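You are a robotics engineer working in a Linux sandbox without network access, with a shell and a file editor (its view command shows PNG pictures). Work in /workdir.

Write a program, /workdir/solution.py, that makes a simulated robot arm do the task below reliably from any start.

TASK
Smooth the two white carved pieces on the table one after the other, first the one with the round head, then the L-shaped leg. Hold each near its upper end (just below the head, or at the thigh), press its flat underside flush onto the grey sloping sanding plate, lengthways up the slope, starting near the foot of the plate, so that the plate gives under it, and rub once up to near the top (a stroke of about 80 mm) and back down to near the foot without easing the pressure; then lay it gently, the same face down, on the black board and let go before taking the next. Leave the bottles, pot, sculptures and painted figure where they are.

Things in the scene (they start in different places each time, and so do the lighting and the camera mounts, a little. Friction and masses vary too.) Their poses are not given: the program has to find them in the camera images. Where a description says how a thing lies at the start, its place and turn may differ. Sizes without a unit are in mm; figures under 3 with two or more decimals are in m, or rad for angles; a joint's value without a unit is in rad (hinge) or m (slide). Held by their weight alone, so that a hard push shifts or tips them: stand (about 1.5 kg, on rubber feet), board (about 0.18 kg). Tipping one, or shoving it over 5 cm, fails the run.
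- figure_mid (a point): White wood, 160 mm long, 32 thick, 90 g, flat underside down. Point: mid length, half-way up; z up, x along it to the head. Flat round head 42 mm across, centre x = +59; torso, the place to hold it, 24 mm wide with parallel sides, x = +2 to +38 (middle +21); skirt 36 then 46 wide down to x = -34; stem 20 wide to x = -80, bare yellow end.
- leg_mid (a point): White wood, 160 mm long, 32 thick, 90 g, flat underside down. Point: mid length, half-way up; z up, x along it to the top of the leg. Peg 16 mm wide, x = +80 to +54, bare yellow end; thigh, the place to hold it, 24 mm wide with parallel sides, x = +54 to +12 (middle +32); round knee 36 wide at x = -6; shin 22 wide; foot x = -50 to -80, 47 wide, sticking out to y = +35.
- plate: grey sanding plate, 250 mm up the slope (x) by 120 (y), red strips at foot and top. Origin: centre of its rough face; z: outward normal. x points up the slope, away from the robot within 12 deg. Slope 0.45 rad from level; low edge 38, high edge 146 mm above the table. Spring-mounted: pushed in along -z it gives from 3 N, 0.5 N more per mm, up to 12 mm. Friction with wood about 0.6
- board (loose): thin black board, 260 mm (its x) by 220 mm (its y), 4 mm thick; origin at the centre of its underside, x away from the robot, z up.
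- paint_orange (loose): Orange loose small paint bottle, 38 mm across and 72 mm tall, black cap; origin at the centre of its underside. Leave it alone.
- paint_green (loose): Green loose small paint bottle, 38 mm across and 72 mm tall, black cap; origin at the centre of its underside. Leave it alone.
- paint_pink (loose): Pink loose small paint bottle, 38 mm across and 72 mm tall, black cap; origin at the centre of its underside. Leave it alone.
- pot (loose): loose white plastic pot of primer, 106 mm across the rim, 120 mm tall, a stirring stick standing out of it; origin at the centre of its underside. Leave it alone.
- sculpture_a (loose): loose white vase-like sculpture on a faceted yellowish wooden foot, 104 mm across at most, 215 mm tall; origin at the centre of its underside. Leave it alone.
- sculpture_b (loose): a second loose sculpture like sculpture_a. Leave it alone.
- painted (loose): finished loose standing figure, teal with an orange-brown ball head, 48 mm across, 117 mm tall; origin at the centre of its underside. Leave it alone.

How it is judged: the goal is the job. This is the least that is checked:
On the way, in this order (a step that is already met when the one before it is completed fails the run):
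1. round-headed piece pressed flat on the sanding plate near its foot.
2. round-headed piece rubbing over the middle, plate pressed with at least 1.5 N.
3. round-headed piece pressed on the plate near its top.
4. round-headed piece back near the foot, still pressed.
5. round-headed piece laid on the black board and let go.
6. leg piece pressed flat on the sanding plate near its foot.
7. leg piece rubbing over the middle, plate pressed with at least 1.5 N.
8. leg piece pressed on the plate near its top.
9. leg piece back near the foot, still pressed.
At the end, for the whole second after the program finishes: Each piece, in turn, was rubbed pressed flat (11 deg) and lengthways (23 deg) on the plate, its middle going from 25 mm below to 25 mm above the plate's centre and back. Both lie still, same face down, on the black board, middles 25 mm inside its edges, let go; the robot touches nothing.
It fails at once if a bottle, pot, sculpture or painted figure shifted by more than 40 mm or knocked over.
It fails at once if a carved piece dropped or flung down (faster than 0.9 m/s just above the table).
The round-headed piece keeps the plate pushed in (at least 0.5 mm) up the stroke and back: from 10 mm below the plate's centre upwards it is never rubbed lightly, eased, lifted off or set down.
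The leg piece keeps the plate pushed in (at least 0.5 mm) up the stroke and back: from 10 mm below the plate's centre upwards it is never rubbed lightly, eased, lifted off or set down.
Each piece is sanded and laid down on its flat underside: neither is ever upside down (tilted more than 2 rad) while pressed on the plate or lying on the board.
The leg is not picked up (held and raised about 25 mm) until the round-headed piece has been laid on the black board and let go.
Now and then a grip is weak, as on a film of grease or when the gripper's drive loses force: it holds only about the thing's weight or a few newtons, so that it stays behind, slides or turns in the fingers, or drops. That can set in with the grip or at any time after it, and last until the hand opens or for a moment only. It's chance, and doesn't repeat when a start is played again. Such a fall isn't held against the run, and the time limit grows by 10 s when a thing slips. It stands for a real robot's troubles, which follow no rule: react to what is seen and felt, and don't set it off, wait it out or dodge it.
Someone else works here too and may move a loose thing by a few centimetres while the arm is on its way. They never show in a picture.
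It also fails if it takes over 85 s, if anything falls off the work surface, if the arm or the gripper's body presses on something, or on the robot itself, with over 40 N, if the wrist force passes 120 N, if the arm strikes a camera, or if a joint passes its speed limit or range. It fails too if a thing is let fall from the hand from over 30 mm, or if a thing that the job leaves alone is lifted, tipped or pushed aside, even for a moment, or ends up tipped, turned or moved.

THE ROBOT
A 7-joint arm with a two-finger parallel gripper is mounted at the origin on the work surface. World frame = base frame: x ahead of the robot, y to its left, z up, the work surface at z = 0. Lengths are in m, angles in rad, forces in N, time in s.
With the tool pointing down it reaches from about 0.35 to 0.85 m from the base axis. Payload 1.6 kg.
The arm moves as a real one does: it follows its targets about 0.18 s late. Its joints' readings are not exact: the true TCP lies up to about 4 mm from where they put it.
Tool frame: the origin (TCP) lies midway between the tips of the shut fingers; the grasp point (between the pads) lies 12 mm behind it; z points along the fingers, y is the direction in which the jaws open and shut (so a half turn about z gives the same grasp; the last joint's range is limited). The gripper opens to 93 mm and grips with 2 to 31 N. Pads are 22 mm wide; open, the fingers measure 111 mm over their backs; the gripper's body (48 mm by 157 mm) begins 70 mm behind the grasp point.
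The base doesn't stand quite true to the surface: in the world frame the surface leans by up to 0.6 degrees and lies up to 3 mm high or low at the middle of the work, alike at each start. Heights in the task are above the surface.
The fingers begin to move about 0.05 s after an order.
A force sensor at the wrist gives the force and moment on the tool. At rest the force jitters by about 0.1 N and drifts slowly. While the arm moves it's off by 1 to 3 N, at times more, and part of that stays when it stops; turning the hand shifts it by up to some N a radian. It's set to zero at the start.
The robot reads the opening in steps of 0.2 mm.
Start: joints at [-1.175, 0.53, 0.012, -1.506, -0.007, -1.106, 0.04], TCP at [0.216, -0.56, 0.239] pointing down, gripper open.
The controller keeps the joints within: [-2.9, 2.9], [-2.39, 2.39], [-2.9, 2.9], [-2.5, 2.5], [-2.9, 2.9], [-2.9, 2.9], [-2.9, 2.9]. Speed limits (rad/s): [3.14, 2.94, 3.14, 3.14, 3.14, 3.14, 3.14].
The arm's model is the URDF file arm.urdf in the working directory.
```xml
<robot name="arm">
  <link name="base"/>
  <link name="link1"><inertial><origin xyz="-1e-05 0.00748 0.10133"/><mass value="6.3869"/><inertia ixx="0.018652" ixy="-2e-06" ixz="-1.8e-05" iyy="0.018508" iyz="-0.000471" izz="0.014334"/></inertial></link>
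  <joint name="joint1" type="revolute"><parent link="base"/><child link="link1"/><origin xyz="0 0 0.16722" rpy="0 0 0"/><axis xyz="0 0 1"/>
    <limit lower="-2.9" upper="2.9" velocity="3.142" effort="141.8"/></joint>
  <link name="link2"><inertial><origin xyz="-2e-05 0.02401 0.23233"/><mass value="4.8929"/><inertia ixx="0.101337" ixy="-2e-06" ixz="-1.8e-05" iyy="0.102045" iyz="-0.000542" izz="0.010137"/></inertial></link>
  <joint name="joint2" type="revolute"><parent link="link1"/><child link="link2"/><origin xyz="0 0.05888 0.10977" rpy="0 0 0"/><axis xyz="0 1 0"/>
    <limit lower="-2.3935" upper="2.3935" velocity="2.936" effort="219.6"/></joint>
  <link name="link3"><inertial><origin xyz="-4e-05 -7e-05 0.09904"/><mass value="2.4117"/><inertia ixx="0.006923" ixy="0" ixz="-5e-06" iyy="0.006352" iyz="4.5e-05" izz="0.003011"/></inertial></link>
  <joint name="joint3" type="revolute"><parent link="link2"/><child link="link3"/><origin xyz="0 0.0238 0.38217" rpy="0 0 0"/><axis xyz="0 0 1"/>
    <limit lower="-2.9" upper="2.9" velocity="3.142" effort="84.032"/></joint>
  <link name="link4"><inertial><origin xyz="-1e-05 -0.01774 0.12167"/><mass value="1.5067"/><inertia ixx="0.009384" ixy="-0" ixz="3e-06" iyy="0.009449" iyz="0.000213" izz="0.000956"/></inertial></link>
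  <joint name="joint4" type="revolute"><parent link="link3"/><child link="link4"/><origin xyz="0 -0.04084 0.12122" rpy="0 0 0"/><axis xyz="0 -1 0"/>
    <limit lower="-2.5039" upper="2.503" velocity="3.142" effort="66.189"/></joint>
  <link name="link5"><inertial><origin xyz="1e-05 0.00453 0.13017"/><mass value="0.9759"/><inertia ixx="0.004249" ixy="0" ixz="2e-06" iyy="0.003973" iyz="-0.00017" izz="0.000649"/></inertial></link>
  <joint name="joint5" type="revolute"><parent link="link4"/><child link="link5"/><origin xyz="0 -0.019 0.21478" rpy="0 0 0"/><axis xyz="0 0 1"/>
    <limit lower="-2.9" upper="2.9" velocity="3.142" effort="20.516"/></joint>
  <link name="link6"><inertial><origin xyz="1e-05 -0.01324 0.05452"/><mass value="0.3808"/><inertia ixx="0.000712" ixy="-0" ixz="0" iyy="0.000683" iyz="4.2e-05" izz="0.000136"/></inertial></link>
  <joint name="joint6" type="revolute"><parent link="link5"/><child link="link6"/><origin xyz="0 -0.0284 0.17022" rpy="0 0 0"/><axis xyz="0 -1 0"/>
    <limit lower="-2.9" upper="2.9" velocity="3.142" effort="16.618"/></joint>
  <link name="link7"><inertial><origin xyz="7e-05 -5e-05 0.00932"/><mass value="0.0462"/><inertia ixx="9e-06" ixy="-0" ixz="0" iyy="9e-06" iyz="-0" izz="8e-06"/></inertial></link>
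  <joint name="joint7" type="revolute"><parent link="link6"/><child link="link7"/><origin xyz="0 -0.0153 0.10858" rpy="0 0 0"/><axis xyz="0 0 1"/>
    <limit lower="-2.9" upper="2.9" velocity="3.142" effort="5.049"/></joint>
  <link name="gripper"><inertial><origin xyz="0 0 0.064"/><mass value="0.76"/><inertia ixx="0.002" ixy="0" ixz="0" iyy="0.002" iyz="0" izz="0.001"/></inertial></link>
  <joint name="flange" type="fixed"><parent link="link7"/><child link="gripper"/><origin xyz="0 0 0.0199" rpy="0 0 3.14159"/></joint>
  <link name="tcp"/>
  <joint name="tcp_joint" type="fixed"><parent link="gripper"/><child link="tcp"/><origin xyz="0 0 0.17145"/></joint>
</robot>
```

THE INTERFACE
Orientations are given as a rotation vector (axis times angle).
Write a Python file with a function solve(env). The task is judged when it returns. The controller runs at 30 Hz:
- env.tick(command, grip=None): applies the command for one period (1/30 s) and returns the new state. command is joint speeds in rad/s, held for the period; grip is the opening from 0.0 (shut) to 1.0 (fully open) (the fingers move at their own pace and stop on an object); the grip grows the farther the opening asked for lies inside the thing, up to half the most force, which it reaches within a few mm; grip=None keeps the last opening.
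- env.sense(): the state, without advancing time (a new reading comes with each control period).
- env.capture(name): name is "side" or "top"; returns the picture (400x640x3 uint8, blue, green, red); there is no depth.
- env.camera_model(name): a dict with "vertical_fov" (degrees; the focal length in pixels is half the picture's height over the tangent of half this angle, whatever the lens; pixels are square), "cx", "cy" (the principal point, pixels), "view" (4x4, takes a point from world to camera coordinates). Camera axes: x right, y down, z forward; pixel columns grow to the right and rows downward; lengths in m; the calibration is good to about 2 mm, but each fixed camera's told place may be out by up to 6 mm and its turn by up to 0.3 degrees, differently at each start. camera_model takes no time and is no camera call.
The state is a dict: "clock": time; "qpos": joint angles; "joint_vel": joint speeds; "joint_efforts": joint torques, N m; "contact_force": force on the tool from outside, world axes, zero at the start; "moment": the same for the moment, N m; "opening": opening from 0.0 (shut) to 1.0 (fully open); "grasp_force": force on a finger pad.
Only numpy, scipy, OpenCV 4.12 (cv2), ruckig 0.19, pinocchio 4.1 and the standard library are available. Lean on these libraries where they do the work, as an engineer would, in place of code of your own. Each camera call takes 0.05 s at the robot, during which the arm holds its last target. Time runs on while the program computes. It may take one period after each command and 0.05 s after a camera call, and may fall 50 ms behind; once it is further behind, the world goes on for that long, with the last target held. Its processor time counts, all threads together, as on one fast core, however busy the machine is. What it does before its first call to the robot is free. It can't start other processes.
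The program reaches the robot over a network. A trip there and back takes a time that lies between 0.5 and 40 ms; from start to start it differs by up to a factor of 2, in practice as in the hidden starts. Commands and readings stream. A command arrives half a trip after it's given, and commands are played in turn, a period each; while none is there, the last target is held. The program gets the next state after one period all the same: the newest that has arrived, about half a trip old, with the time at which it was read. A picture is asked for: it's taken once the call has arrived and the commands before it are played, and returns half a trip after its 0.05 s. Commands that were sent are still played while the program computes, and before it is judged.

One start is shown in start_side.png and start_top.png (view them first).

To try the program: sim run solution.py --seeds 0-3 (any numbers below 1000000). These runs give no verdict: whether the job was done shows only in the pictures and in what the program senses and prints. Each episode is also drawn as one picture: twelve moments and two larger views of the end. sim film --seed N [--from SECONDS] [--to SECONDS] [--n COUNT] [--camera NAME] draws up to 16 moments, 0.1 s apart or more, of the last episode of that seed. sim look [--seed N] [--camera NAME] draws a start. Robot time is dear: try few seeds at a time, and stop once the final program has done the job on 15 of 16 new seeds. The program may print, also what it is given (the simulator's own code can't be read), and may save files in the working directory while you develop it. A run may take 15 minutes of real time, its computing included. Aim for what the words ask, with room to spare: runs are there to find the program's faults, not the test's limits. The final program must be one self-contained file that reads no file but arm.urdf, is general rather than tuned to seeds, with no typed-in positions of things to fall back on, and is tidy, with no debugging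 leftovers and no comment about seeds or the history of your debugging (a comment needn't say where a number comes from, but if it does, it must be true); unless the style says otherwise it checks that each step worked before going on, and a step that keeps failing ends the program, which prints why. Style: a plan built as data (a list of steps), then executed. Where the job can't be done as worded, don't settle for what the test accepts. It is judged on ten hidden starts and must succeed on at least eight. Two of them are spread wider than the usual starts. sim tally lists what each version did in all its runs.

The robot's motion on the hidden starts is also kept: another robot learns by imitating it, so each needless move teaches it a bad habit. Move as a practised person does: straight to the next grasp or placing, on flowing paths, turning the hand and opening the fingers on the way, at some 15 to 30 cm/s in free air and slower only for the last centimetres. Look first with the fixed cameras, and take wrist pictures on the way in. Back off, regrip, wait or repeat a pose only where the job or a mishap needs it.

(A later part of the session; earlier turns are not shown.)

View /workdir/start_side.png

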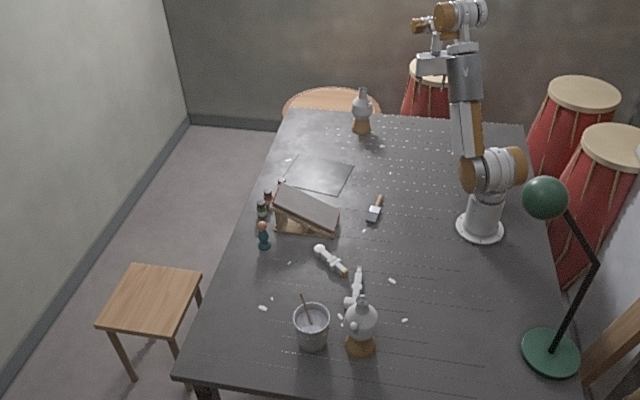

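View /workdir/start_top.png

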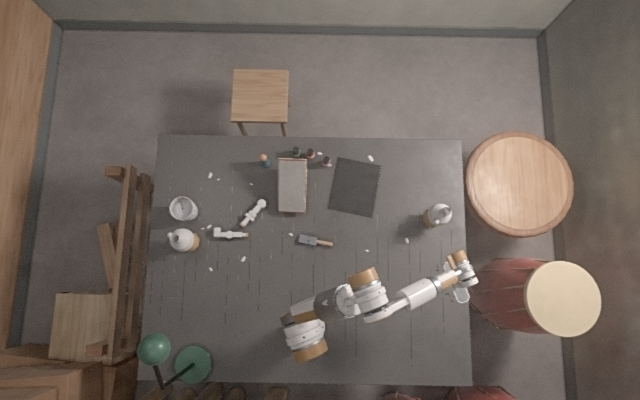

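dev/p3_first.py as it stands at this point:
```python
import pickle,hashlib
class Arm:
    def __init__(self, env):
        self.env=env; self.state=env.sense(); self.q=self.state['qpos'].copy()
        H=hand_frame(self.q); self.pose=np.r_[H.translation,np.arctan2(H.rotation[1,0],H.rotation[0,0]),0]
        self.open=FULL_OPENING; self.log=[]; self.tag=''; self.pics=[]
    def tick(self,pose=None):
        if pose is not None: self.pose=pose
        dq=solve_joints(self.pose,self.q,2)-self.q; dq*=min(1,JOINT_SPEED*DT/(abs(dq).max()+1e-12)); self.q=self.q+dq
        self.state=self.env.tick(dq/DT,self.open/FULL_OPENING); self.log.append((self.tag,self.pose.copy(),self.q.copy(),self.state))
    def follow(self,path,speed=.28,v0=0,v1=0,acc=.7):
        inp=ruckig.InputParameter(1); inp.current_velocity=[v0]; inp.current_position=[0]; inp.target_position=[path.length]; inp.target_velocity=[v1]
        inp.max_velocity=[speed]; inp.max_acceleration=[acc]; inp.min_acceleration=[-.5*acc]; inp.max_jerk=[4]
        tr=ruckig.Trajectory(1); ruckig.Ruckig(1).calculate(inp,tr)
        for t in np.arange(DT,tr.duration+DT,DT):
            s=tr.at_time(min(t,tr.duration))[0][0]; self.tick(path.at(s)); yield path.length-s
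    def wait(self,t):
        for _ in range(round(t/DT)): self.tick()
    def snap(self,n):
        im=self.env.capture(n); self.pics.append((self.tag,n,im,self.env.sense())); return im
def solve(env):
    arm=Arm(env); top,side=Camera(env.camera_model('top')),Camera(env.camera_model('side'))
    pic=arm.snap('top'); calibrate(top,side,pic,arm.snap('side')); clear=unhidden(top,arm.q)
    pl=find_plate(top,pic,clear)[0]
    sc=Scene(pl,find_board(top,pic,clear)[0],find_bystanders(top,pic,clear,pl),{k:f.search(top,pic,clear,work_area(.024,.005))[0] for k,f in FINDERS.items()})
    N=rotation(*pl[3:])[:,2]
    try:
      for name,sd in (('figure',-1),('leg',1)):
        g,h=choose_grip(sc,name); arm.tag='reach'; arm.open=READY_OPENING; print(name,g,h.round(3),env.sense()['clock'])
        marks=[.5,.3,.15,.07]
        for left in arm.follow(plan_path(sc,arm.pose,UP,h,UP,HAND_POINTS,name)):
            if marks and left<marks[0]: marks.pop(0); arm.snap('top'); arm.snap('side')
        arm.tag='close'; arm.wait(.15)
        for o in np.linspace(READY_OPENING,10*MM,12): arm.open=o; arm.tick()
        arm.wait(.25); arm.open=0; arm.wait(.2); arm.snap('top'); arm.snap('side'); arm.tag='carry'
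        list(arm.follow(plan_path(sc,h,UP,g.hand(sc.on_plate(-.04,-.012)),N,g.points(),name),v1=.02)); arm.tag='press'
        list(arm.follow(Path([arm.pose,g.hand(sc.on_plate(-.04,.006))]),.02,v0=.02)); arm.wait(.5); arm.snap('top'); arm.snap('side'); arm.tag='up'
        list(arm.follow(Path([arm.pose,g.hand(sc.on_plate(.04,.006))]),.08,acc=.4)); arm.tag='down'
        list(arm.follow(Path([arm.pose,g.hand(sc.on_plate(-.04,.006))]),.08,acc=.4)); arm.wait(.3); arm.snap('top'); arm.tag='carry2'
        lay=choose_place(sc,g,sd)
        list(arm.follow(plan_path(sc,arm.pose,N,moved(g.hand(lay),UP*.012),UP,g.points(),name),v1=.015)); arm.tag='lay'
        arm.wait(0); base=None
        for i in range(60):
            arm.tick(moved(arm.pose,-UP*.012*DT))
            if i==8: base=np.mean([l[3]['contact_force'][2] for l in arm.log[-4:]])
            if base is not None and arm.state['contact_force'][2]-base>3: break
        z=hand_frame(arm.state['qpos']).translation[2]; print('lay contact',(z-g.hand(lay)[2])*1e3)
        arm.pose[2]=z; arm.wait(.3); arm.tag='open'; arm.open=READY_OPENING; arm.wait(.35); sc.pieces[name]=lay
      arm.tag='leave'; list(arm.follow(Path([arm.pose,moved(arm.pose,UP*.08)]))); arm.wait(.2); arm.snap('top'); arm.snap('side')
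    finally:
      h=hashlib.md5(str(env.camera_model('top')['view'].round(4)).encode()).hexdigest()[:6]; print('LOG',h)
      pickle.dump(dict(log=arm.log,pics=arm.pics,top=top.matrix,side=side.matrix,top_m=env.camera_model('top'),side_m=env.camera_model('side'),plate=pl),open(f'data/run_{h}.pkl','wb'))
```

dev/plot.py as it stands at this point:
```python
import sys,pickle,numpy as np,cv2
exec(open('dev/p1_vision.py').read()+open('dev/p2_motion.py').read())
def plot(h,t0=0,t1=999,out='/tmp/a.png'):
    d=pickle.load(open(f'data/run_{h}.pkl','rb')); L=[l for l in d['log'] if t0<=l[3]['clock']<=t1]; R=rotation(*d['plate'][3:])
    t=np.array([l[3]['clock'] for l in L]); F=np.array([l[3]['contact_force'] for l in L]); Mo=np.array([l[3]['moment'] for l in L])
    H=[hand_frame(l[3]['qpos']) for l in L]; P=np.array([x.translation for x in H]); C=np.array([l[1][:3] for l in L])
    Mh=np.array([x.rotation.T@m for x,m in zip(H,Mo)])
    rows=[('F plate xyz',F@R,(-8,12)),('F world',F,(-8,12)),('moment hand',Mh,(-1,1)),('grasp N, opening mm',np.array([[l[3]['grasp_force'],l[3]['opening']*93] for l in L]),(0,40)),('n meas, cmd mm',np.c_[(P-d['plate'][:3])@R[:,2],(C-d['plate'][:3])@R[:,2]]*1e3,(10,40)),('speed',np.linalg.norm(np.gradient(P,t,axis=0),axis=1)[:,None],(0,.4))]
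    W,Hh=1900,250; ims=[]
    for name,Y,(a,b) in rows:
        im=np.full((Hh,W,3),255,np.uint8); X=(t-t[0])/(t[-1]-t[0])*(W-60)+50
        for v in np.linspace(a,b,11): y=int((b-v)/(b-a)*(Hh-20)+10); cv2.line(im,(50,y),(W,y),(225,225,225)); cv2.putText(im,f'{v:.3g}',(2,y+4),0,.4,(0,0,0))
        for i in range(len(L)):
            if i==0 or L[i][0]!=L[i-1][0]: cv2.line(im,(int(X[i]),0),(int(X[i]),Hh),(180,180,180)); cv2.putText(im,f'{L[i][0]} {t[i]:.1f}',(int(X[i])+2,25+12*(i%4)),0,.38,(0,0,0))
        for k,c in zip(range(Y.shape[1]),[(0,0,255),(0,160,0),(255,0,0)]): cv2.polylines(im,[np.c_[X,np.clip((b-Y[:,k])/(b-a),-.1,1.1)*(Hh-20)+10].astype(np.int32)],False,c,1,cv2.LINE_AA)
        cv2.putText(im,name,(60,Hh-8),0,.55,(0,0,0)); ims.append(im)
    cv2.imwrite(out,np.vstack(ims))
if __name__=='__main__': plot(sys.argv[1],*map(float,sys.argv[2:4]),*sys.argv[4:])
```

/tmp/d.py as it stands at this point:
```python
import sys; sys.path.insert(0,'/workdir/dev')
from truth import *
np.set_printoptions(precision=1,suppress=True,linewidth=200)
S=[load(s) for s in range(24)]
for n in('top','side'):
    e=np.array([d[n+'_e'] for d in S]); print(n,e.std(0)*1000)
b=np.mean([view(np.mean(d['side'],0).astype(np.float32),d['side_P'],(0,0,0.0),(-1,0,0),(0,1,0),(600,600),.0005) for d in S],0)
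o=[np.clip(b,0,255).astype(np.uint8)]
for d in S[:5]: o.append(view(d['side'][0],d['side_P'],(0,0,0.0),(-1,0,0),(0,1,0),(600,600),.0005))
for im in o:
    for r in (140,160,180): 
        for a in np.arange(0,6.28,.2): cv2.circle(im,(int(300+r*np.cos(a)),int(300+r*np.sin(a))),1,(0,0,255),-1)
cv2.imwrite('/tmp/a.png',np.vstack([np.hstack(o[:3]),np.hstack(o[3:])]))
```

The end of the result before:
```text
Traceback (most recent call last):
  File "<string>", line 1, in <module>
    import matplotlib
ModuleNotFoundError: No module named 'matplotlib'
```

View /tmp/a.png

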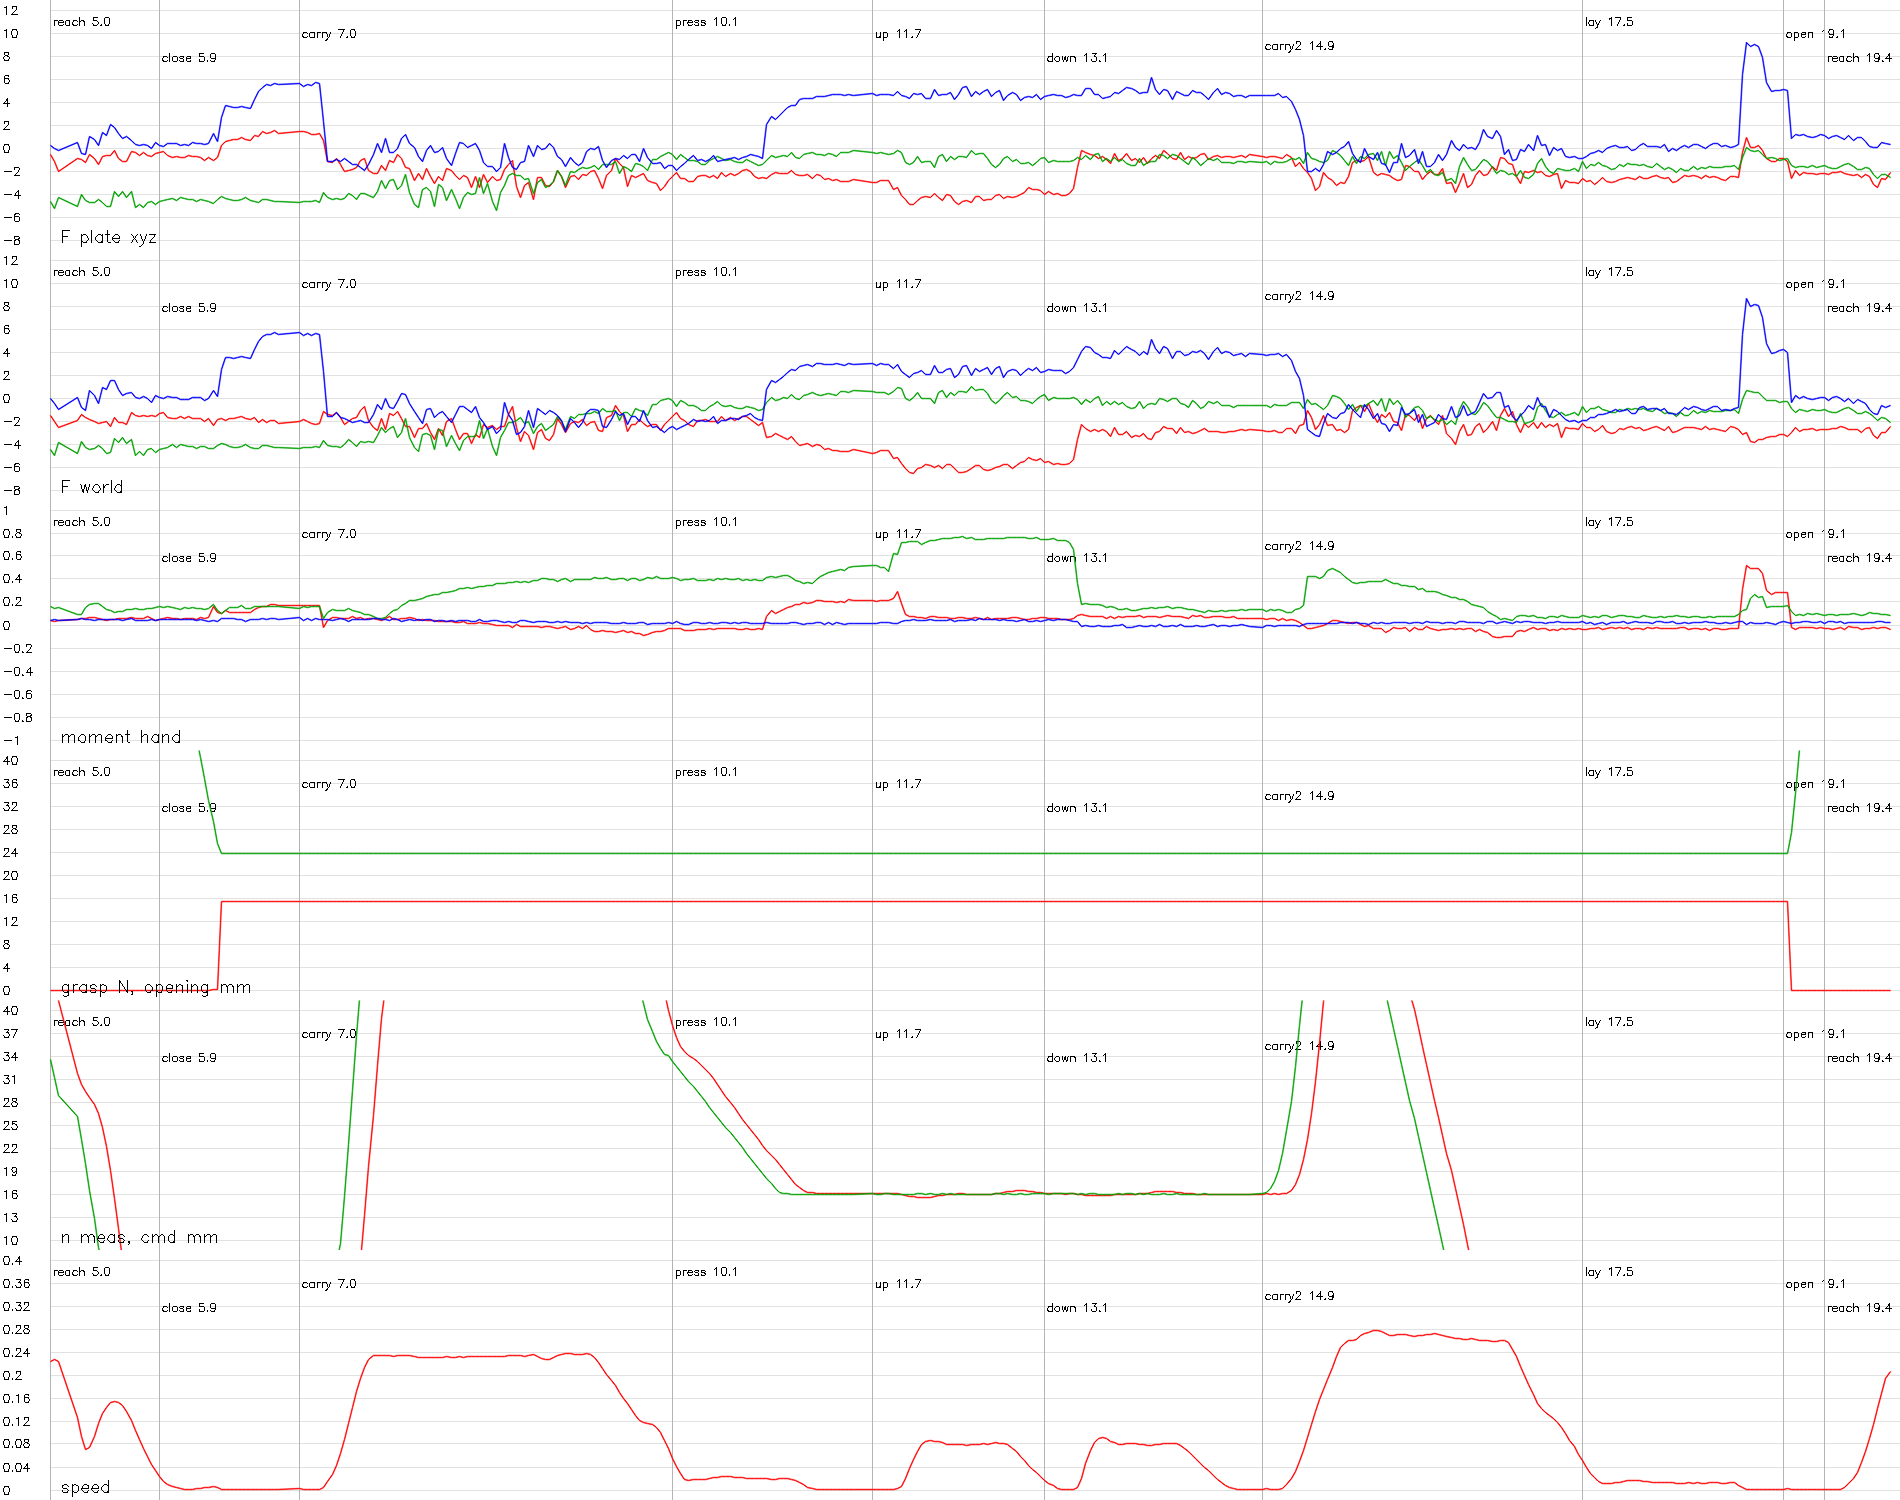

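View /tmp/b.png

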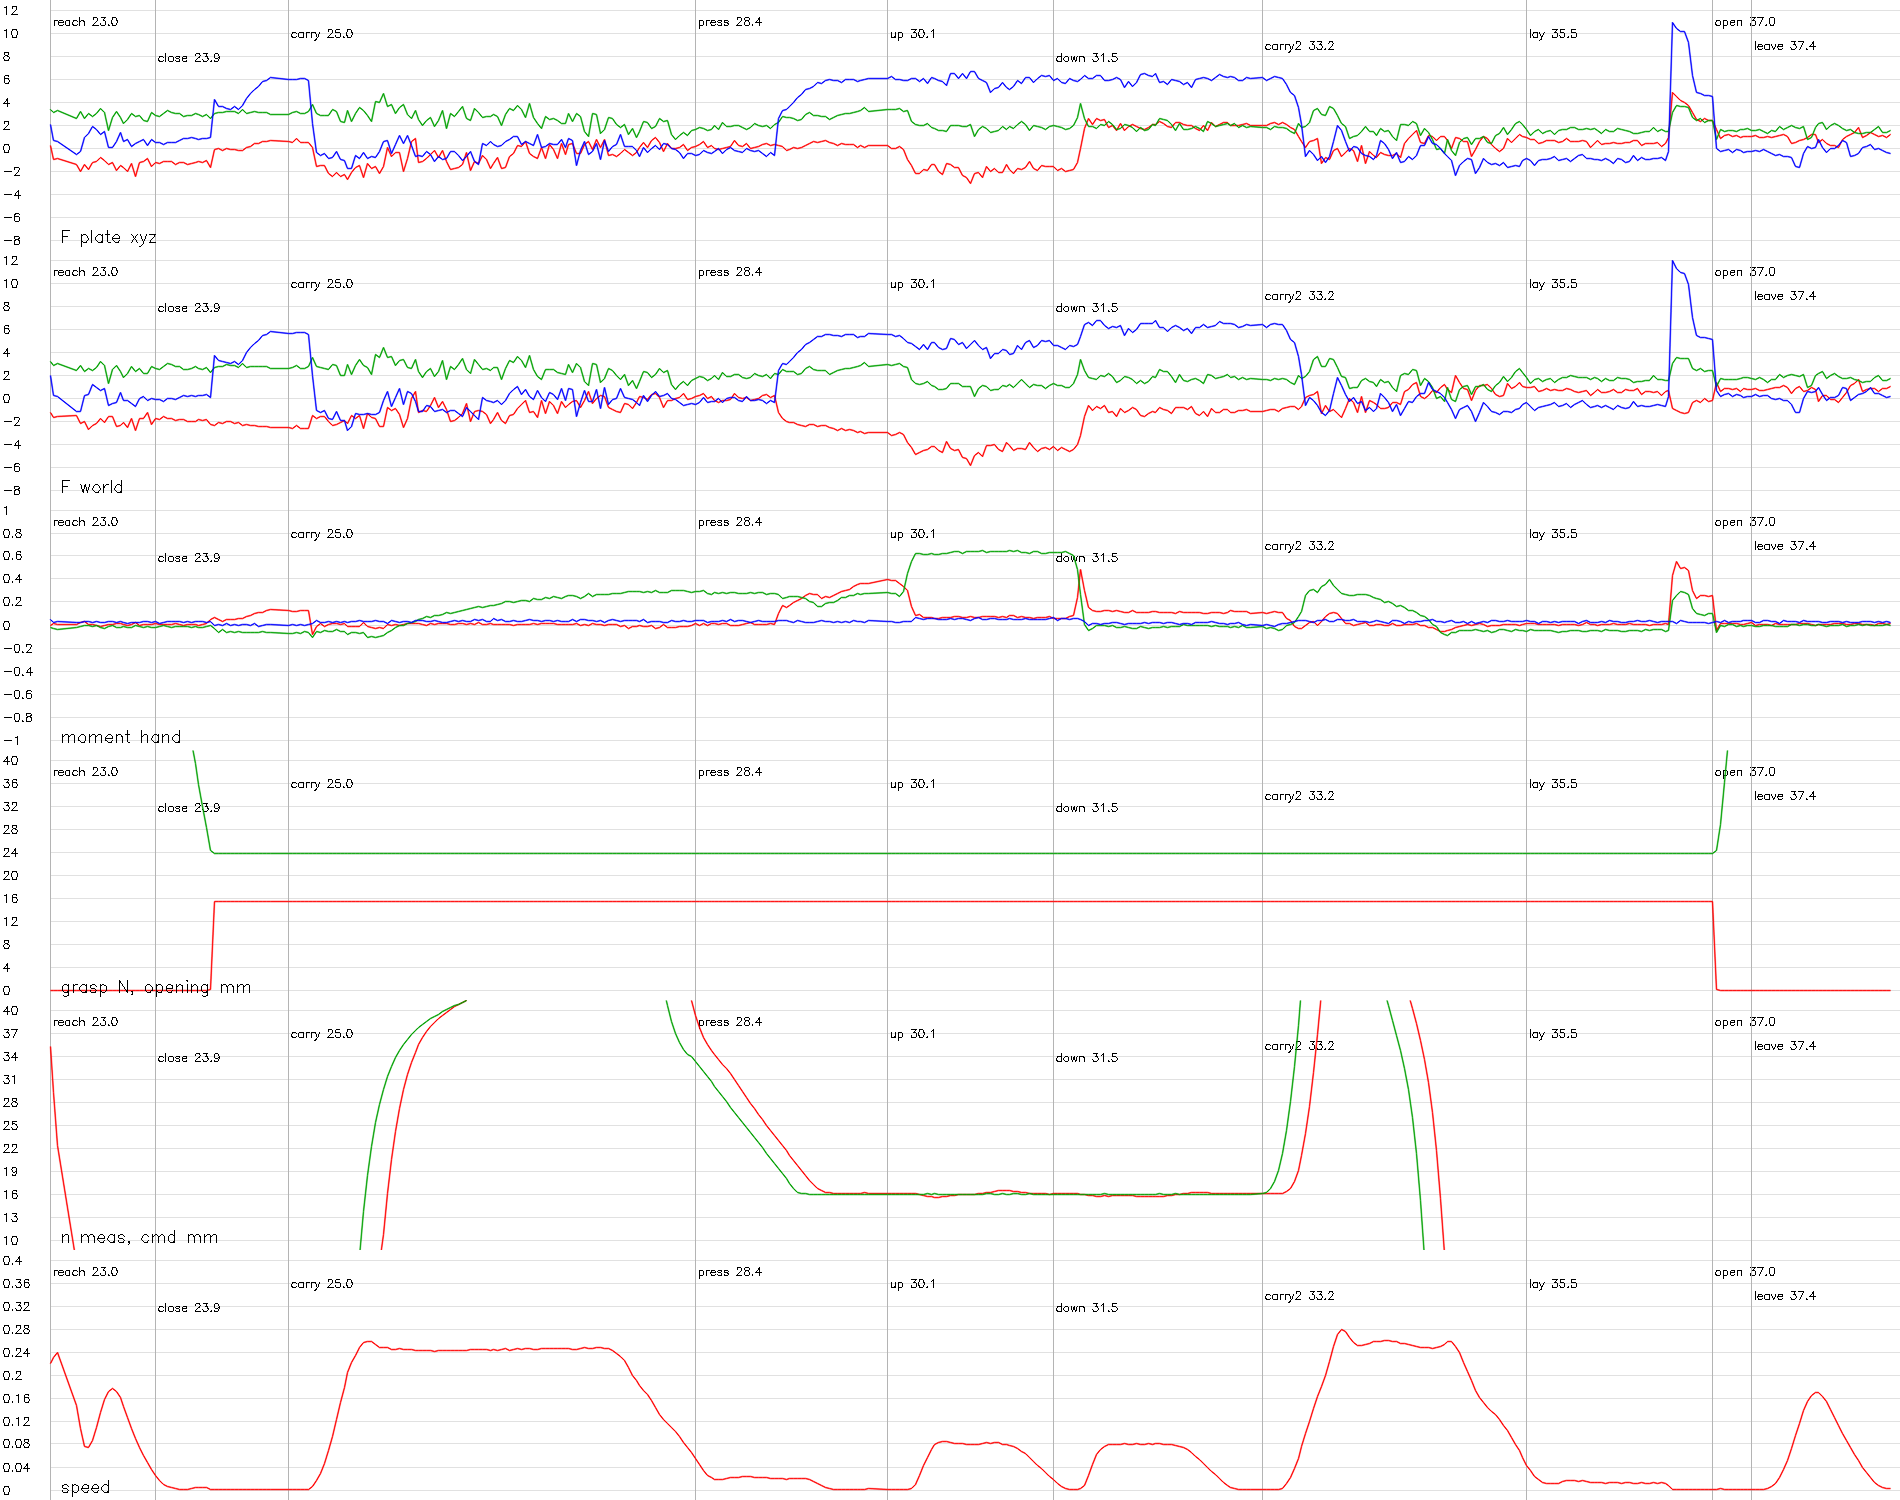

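```bash
cd /workdir; python3 - <<'E'
s=open('dev/p3_first.py').read()
s=s.replace("""        list(arm.follow(plan_path(sc,h,UP,g.hand(sc.on_plate(-.04,-.012)),N,g.points(),name),v1=.02)); arm.tag='press'""","""        arm.grips.append(g); p=plan_path(sc,h,UP,g.hand(sc.on_plate(-.04,-.012)),N,g.points(),name); marks=[p.length-.11,.04]
        for left in arm.follow(p,v1=.02):
            if marks and left<marks[0]: marks.pop(0); arm.snap('top'); arm.snap('side')
        arm.tag='press'""")
s=s.replace("""        list(arm.follow(plan_path(sc,arm.pose,N,moved(g.hand(lay),UP*.012),UP,g.points(),name),v1=.015)); arm.tag='lay'""","""        marks=[.25,.08]
        for left in arm.follow(plan_path(sc,arm.pose,N,moved(g.hand(lay),UP*.006),UP,g.points(),name),v1=.015):
            if marks and left<marks[0]: marks.pop(0); arm.snap('top'); arm.snap('side')
        arm.tag='lay'""").replace("self.pics=[]","self.pics=[]; self.grips=[]").replace("plate=pl)","plate=pl,scene=sc0,grips=[(g.name,g.along,g.height,g.tilt) for g in arm.grips])").replace("    N=rotation(*pl","    sc0=pickle.loads(pickle.dumps((sc.plate,sc.board,sc.bystanders,sc.pieces)))\n    N=rotation(*pl").replace("print(name,g,h.round(3),env.sense()['clock'])","pass")
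s=s.replace("    finally:\n","""    finally:
      for tag in ('carry','press','up','down','carry2'):
        a=np.array([[l[3]['grasp_force'],l[3]['opening']*93] for l in arm.log if l[0]==tag]); print(tag,a.min(0).round(1),a.max(0).round(1),end='; ')
""")
open('dev/p3_first.py','w').write(s)
E
cat dev/p1_vision.py dev/p2_motion.py dev/p3_first.py > first.py; sim run first.py --seeds 2,3,5,6,7,8 2>&1 | tee /tmp/o.txt
```

```text
seed 2: ran (37.34 s, 0.51 s of it while the program computed)
  peaks (forces smoothed over 0.04 s; joint_speed as a share of its limit): {'wrist_N': 19.22, 'joint_speed': 0.62}; upsets: ['figure was moved 19 mm at 4.1 s']
  printed:
    lay contact -0.9937921257637607
    lay contact -0.6365931232306804
    carry [15. 24.] [15.4 24.3]; press [15. 24.] [15.4 24.3]; up [15. 24.] [15.4 24.3]; down [15. 24.] [15.4 24.3]; carry2 [15. 24.] [15.4 24.3]; LOG 6236c3
seed 3: ran (38.38 s, 0.47 s of it while the program computed)
  peaks (forces smoothed over 0.04 s; joint_speed as a share of its limit): {'wrist_N': 118.27, 'joint_speed': 0.63}; upsets: ['figure was moved 25 mm at 3.6 s']
  printed:
    lay contact -15.07698553451058
    lay contact -0.8640428146069121
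    carry [0.  0.5] [52.7 24. ]; press [0.  0.5] [15.4 24. ]; up [0.  0.5] [15.4 24. ]; down [0.  0.5] [15.4 24. ]; carry2 [0.  0.5] [15.4 24. ]; LOG 012205
seed 5: ran (35.87 s, 0.51 s of it while the program computed)
  peaks (forces smoothed over 0.04 s; joint_speed as a share of its limit): {'wrist_N': 12.34, 'joint_speed': 0.37}
  printed:
    lay contact -0.8278133824781084
    lay contact -0.5159839450812955
    carry [15.5 23.8] [15.5 23.8]; press [15.5 23.8] [15.5 23.8]; up [15.5 23.8] [15.5 23.8]; down [15.5 23.8] [15.5 23.8]; carry2 [15.5 23.8] [15.5 23.8]; LOG e7b467
seed 6: ran (41.18 s, 0.41 s of it while the program computed)
  peaks (forces smoothed over 0.04 s; joint_speed as a share of its limit): {'wrist_N': 16.15, 'joint_speed': 0.56}
  printed:
    lay contact -15.048191167106724
    lay contact -14.615945905821869
    carry [0.  0.5] [ 4.8 24. ]; press [0.  0.5] [0.  0.5]; up [0.  0.5] [0.  0.5]; down [0.  0.5] [0.  0.5]; carry2 [0.  0.5] [0.  0.5]; LOG c57a93
seed 7: ran (39.62 s, 0.39 s of it while the program computed)
  peaks (forces smoothed over 0.04 s; joint_speed as a share of its limit): {'wrist_N': 13.52, 'joint_speed': 0.6}
  printed:
    lay contact -0.5156468633664493
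    lay contact 0.9923962949427295
    carry [15.5 23.8] [15.5 23.8]; press [15.5 23.8] [15.5 23.8]; up [15.5 23.8] [15.5 23.8]; down [15.5 23.8] [15.5 23.8]; carry2 [15.5 23.8] [15.5 23.8]; LOG 4c9dd9
seed 8: ran (42.61 s, 0.34 s of it while the program computed)
  peaks (forces smoothed over 0.04 s; joint_speed as a share of its limit): {'wrist_N': 9.65, 'joint_speed': 0.7}; upsets: ['figure was moved 16 mm at 5.1 s']
  printed:
    lay contact -1.0029848349532264
    lay contact -14.745931856132279
    carry [0.  0.5] [15.9 24. ]; press [0.  0.5] [15.9 23.8]; up [0.  0.5] [16.  23.8]; down [0.  0.5] [15.9 23.8]; carry2 [0.  0.5] [15.9 23.8]; LOG bd7e48
seed 2 drawn, picture: /workdir/pics/film_33_2.png
seed 3 drawn, picture: /workdir/pics/film_33_3.png
seed 5 drawn, picture: /workdir/pics/film_33_5.png
seed 6 drawn, picture: /workdir/pics/film_33_6.png
seed 7 drawn, picture: /workdir/pics/film_33_7.png
seed 8 drawn, picture: /workdir/pics/film_33_8.png
6 run
```

```bash
cd /workdir; cat > /tmp/k.py <<'E'
import pickle,numpy as np
exec(open('dev/p1_vision.py').read()+open('dev/p2_motion.py').read())
np.set_printoptions(precision=3,suppress=True,linewidth=220)
for h,t in (('6236c3',4.1),('012205',3.6),('bd7e48',5.1)):
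    d=pickle.load(open(f'data/run_{h}.pkl','rb')); f=d['scene'][3]['figure']
    for dt in (-.05,.05):
        l=min(d['log'],key=lambda l:abs(l[3]['clock']-t-dt)); p=tool_frame(l[3]['qpos']).translation; print(h,p-f[:3],np.linalg.norm(p-f[:3]).round(3),np.linalg.norm((p-f[:3])[:2]).round(3))
for h in ('c57a93','bd7e48'):
    d=pickle.load(open(f'data/run_{h}.pkl','rb')); last=None
    for l in d['log']:
        s=l[3]; k=(l[0],round(s['grasp_force']*2)/2,round(s['opening']*93))
        if k!=last and l[0] in('close','carry'): print(h,l[0],round(s['clock'],2),round(s['grasp_force'],2),round(s['opening']*93,1),hand_frame(s['qpos']).translation,s['contact_force'])
        last=k
E
python3 /tmp/k.py; sim film --seed 6 --from 6.8 --to 9 --n 12; sim film --seed 8 --from 26 --to 31 --n 16
```

```text
6236c3 [-0.023 -0.181  0.096] 0.207 0.183
6236c3 [-0.021 -0.164  0.092] 0.189 0.165
012205 [-0.074 -0.267  0.115] 0.3 0.277
012205 [-0.073 -0.263  0.114] 0.295 0.273
bd7e48 [ 0.006 -0.177  0.095] 0.201 0.178
bd7e48 [ 0.006 -0.158  0.09 ] 0.182 0.158
c57a93 close 5.99 0.0 52.0 [0.408 0.47  0.025] [ 0.636 -0.345 -0.098]
c57a93 close 6.22 0.0 50.3 [0.409 0.47  0.023] [ 0.741 -1.005  0.209]
c57a93 close 6.26 0.0 47.4 [0.409 0.47  0.023] [ 0.687 -0.667  0.337]
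c57a93 close 6.29 0.0 44.0 [0.409 0.47  0.023] [ 0.81  -0.712  0.399]
c57a93 close 6.33 0.0 40.5 [0.409 0.47  0.023] [ 0.776 -0.751  0.081]
c57a93 close 6.36 0.0 36.8 [0.409 0.47  0.023] [ 0.87  -0.63   0.093]
c57a93 close 6.39 0.0 33.0 [0.409 0.47  0.023] [ 0.611 -0.885  0.179]
c57a93 close 6.42 0.0 29.3 [0.409 0.47  0.023] [ 0.612 -0.664  0.067]
c57a93 close 6.46 0.14 25.4 [0.409 0.47  0.022] [ 0.492 -1.149  0.489]
c57a93 close 6.49 15.47 23.8 [0.409 0.47  0.022] [ 0.477 -0.931  2.042]
c57a93 close 6.69 6.5 24.0 [0.409 0.47  0.022] [ 0.53  -1.065  0.737]
c57a93 close 6.72 5.16 24.0 [0.409 0.47  0.022] [ 0.815 -0.832  0.38 ]
c57a93 carry 7.13 4.8 24.0 [0.409 0.47  0.022] [ 0.662 -0.777  0.412]
c57a93 carry 7.6 0.0 17.4 [0.409 0.468 0.042] [ 0.014 -1.054 -0.94 ]
c57a93 carry 7.63 0.0 8.7 [0.409 0.467 0.047] [ 0.853 -0.492 -1.143]
c57a93 carry 7.67 0.0 4.3 [0.41  0.465 0.053] [ 1.084  0.038 -0.089]
c57a93 carry 7.7 0.0 2.1 [0.411 0.462 0.059] [ 0.745 -0.22   0.85 ]
c57a93 carry 7.73 0.0 1.1 [0.413 0.459 0.065] [ 0.994 -1.107  1.041]
c57a93 close 25.09 0.0 52.0 [0.569 0.316 0.025] [-1.284 -1.184  0.021]
c57a93 close 25.32 0.0 50.3 [0.57  0.316 0.023] [-1.994 -1.667  0.422]
c57a93 close 25.36 0.0 47.4 [0.57  0.316 0.023] [-1.918 -1.447  0.421]
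c57a93 close 25.39 0.0 44.0 [0.57  0.316 0.023] [-1.737 -1.465  0.327]
c57a93 close 25.43 0.0 40.5 [0.57  0.316 0.023] [-1.797 -1.269  0.349]
c57a93 close 25.46 0.0 36.8 [0.57  0.316 0.023] [-1.875 -1.583  0.411]
c57a93 close 25.49 0.0 33.0 [0.57  0.316 0.023] [-1.864 -1.744  0.203]
c57a93 close 25.52 0.07 29.3 [0.57  0.316 0.023] [-1.733 -1.6    0.127]
c57a93 close 25.56 0.03 25.4 [0.57  0.316 0.023] [-1.732 -1.813  0.321]
c57a93 close 25.59 15.3 24.0 [0.57  0.316 0.023] [-2.117 -1.495  2.833]
c57a93 close 25.76 15.93 23.8 [0.57  0.316 0.022] [-3.686 -0.434  0.519]
c57a93 close 25.79 5.04 24.0 [0.57  0.316 0.022] [-1.614 -1.939  1.028]
c57a93 close 25.82 3.18 24.0 [0.57  0.316 0.022] [-1.359 -1.616  0.215]
c57a93 carry 26.23 2.75 24.0 [0.569 0.316 0.022] [-1.625 -1.566  0.358]
c57a93 carry 26.62 2.75 24.0 [0.568 0.315 0.032] [-1.784 -1.147 -0.756]
c57a93 carry 26.66 2.75 24.0 [0.568 0.315 0.036] [-2.017 -1.662 -1.508]
c57a93 carry 26.69 0.0 19.4 [0.568 0.315 0.041] [-1.627 -1.313 -0.018]
c57a93 carry 26.73 0.0 9.6 [0.568 0.315 0.047] [-1.449 -1.392 -0.87 ]
c57a93 carry 26.76 0.0 4.8 [0.568 0.315 0.054] [-1.359 -0.784  0.751]
c57a93 carry 26.79 0.0 2.3 [0.569 0.315 0.062] [-2.021 -1.178  0.682]
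c57a93 carry 26.82 0.0 1.2 [0.569 0.314 0.07 ] [-1.592 -1.36   1.252]
bd7e48 close 6.6 0.08 52.0 [0.42  0.372 0.025] [-0.53   2.449  0.04 ]
bd7e48 close 6.83 0.08 50.3 [0.421 0.373 0.024] [-0.624  2.558 -0.21 ]
bd7e48 close 6.87 0.03 47.4 [0.421 0.373 0.024] [-0.555  2.402 -0.159]
bd7e48 close 6.9 0.03 44.0 [0.421 0.373 0.024] [-0.559  2.346  0.007]
bd7e48 close 6.93 0.03 40.5 [0.421 0.373 0.024] [-0.38   2.505 -0.245]
bd7e48 close 6.97 0.03 36.8 [0.421 0.373 0.024] [-0.511  2.438  0.089]
bd7e48 close 7.0 0.09 33.0 [0.421 0.373 0.024] [-0.638  2.574  0.116]
bd7e48 close 7.03 2.25 29.3 [0.421 0.373 0.024] [-0.741  2.788  0.824]
bd7e48 close 7.07 0.1 25.4 [0.421 0.373 0.024] [-0.348  2.353 -0.323]
bd7e48 close 7.1 15.91 23.8 [0.421 0.373 0.024] [-1.036  2.961  3.378]
bd7e48 carry 7.73 15.9 23.8 [0.421 0.373 0.024] [-1.408  2.312  5.907]
bd7e48 close 25.71 0.0 52.0 [0.435 0.21  0.026] [-0.289  2.835 -0.242]
bd7e48 close 25.94 0.0 50.3 [0.435 0.211 0.024] [-0.49   2.743 -0.135]
bd7e48 close 25.98 0.0 47.4 [0.435 0.211 0.024] [-0.529  2.489 -0.037]
bd7e48 close 26.01 0.0 44.0 [0.435 0.211 0.024] [-0.424  2.52   0.066]
bd7e48 close 26.04 0.0 40.5 [0.435 0.211 0.024] [-0.497  2.768 -0.027]
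bd7e48 close 26.07 0.0 36.8 [0.434 0.211 0.024] [-0.402  2.391 -0.134]
bd7e48 close 26.11 0.0 33.0 [0.434 0.211 0.024] [-0.635  2.68  -0.186]
bd7e48 close 26.14 0.02 29.3 [0.434 0.211 0.024] [-0.633  2.477  0.117]
bd7e48 close 26.18 0.1 25.4 [0.434 0.211 0.023] [-0.918  2.647  0.238]
bd7e48 close 26.21 15.24 24.0 [0.434 0.211 0.023] [-1.098  2.774  3.82 ]
bd7e48 close 26.38 15.25 24.2 [0.434 0.21  0.023] [-1.176  3.244  3.969]
bd7e48 close 26.41 8.09 24.0 [0.434 0.211 0.023] [-0.841  3.061  0.358]
bd7e48 close 26.44 6.23 24.0 [0.434 0.21  0.023] [-0.36   2.57   0.603]
bd7e48 close 26.54 5.73 24.0 [0.434 0.21  0.023] [-0.622  3.087  0.63 ]
bd7e48 carry 26.84 5.72 24.0 [0.434 0.21  0.023] [-0.511  2.838  0.316]
bd7e48 carry 27.31 0.0 16.5 [0.433 0.209 0.043] [ 0.611  3.159 -1.152]
bd7e48 carry 27.34 0.0 8.2 [0.433 0.209 0.049] [ 0.19   3.298 -0.907]
bd7e48 carry 27.38 0.0 4.1 [0.433 0.208 0.055] [ 0.181  2.541 -1.391]
bd7e48 carry 27.41 0.0 2.0 [0.434 0.208 0.062] [ 0.442  2.813 -0.174]
bd7e48 carry 27.44 0.0 1.1 [0.434 0.207 0.069] [-1.253  3.736 -0.27 ]
picture: /workdir/pics/part_0_6.png
picture: /workdir/pics/part_1_8.png
```

View /workdir/pics/part_0_6.png

```bash
cd /workdir; cat > /tmp/l.py <<'E'
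import pickle,numpy as np,sys
exec(open('dev/p1_vision.py').read()+open('dev/p2_motion.py').read())
def cam(d,n):
    c=Camera(d[n+'_m']); c.matrix=d[n]; return c
rows=[]
for h in sys.argv[1:]:
  d=pickle.load(open(f'data/run_{h}.pkl','rb'))
  for n in ('top','side'):
    c=cam(d,n); r=[]
    P=[p for p in d['pics'] if p[1]==n][1:]
    for tag,_,im,s in P[:11]:
        if tag=='reach': u=c.project(d['scene'][3]['figure'][:3])
        else: u=c.project(hand_frame(s['qpos']).translation)
        im=im.copy(); m=unhidden(c,s['qpos']); e=cv2.Canny((m*255).astype(np.uint8),10,20)>0; im[e]=(im[e]*.6+np.array([0,0,100])).astype(np.uint8)
        z=cv2.resize(cv2.getRectSubPix(im,(80,80),tuple(np.round(u))),(200,200),interpolation=cv2.INTER_CUBIC); cv2.putText(z,f"{tag} {s['clock']:.1f}",(3,14),0,.45,(0,255,255)); r.append(z)
    if n=='top': r.pop(8)
    rows.append(np.hstack(r[:10]))
cv2.imwrite('/tmp/a.png',np.vstack(rows))
E
python3 /tmp/l.py 6236c3 e7b467 4c9dd9 bd7e48
```

View /tmp/a.png

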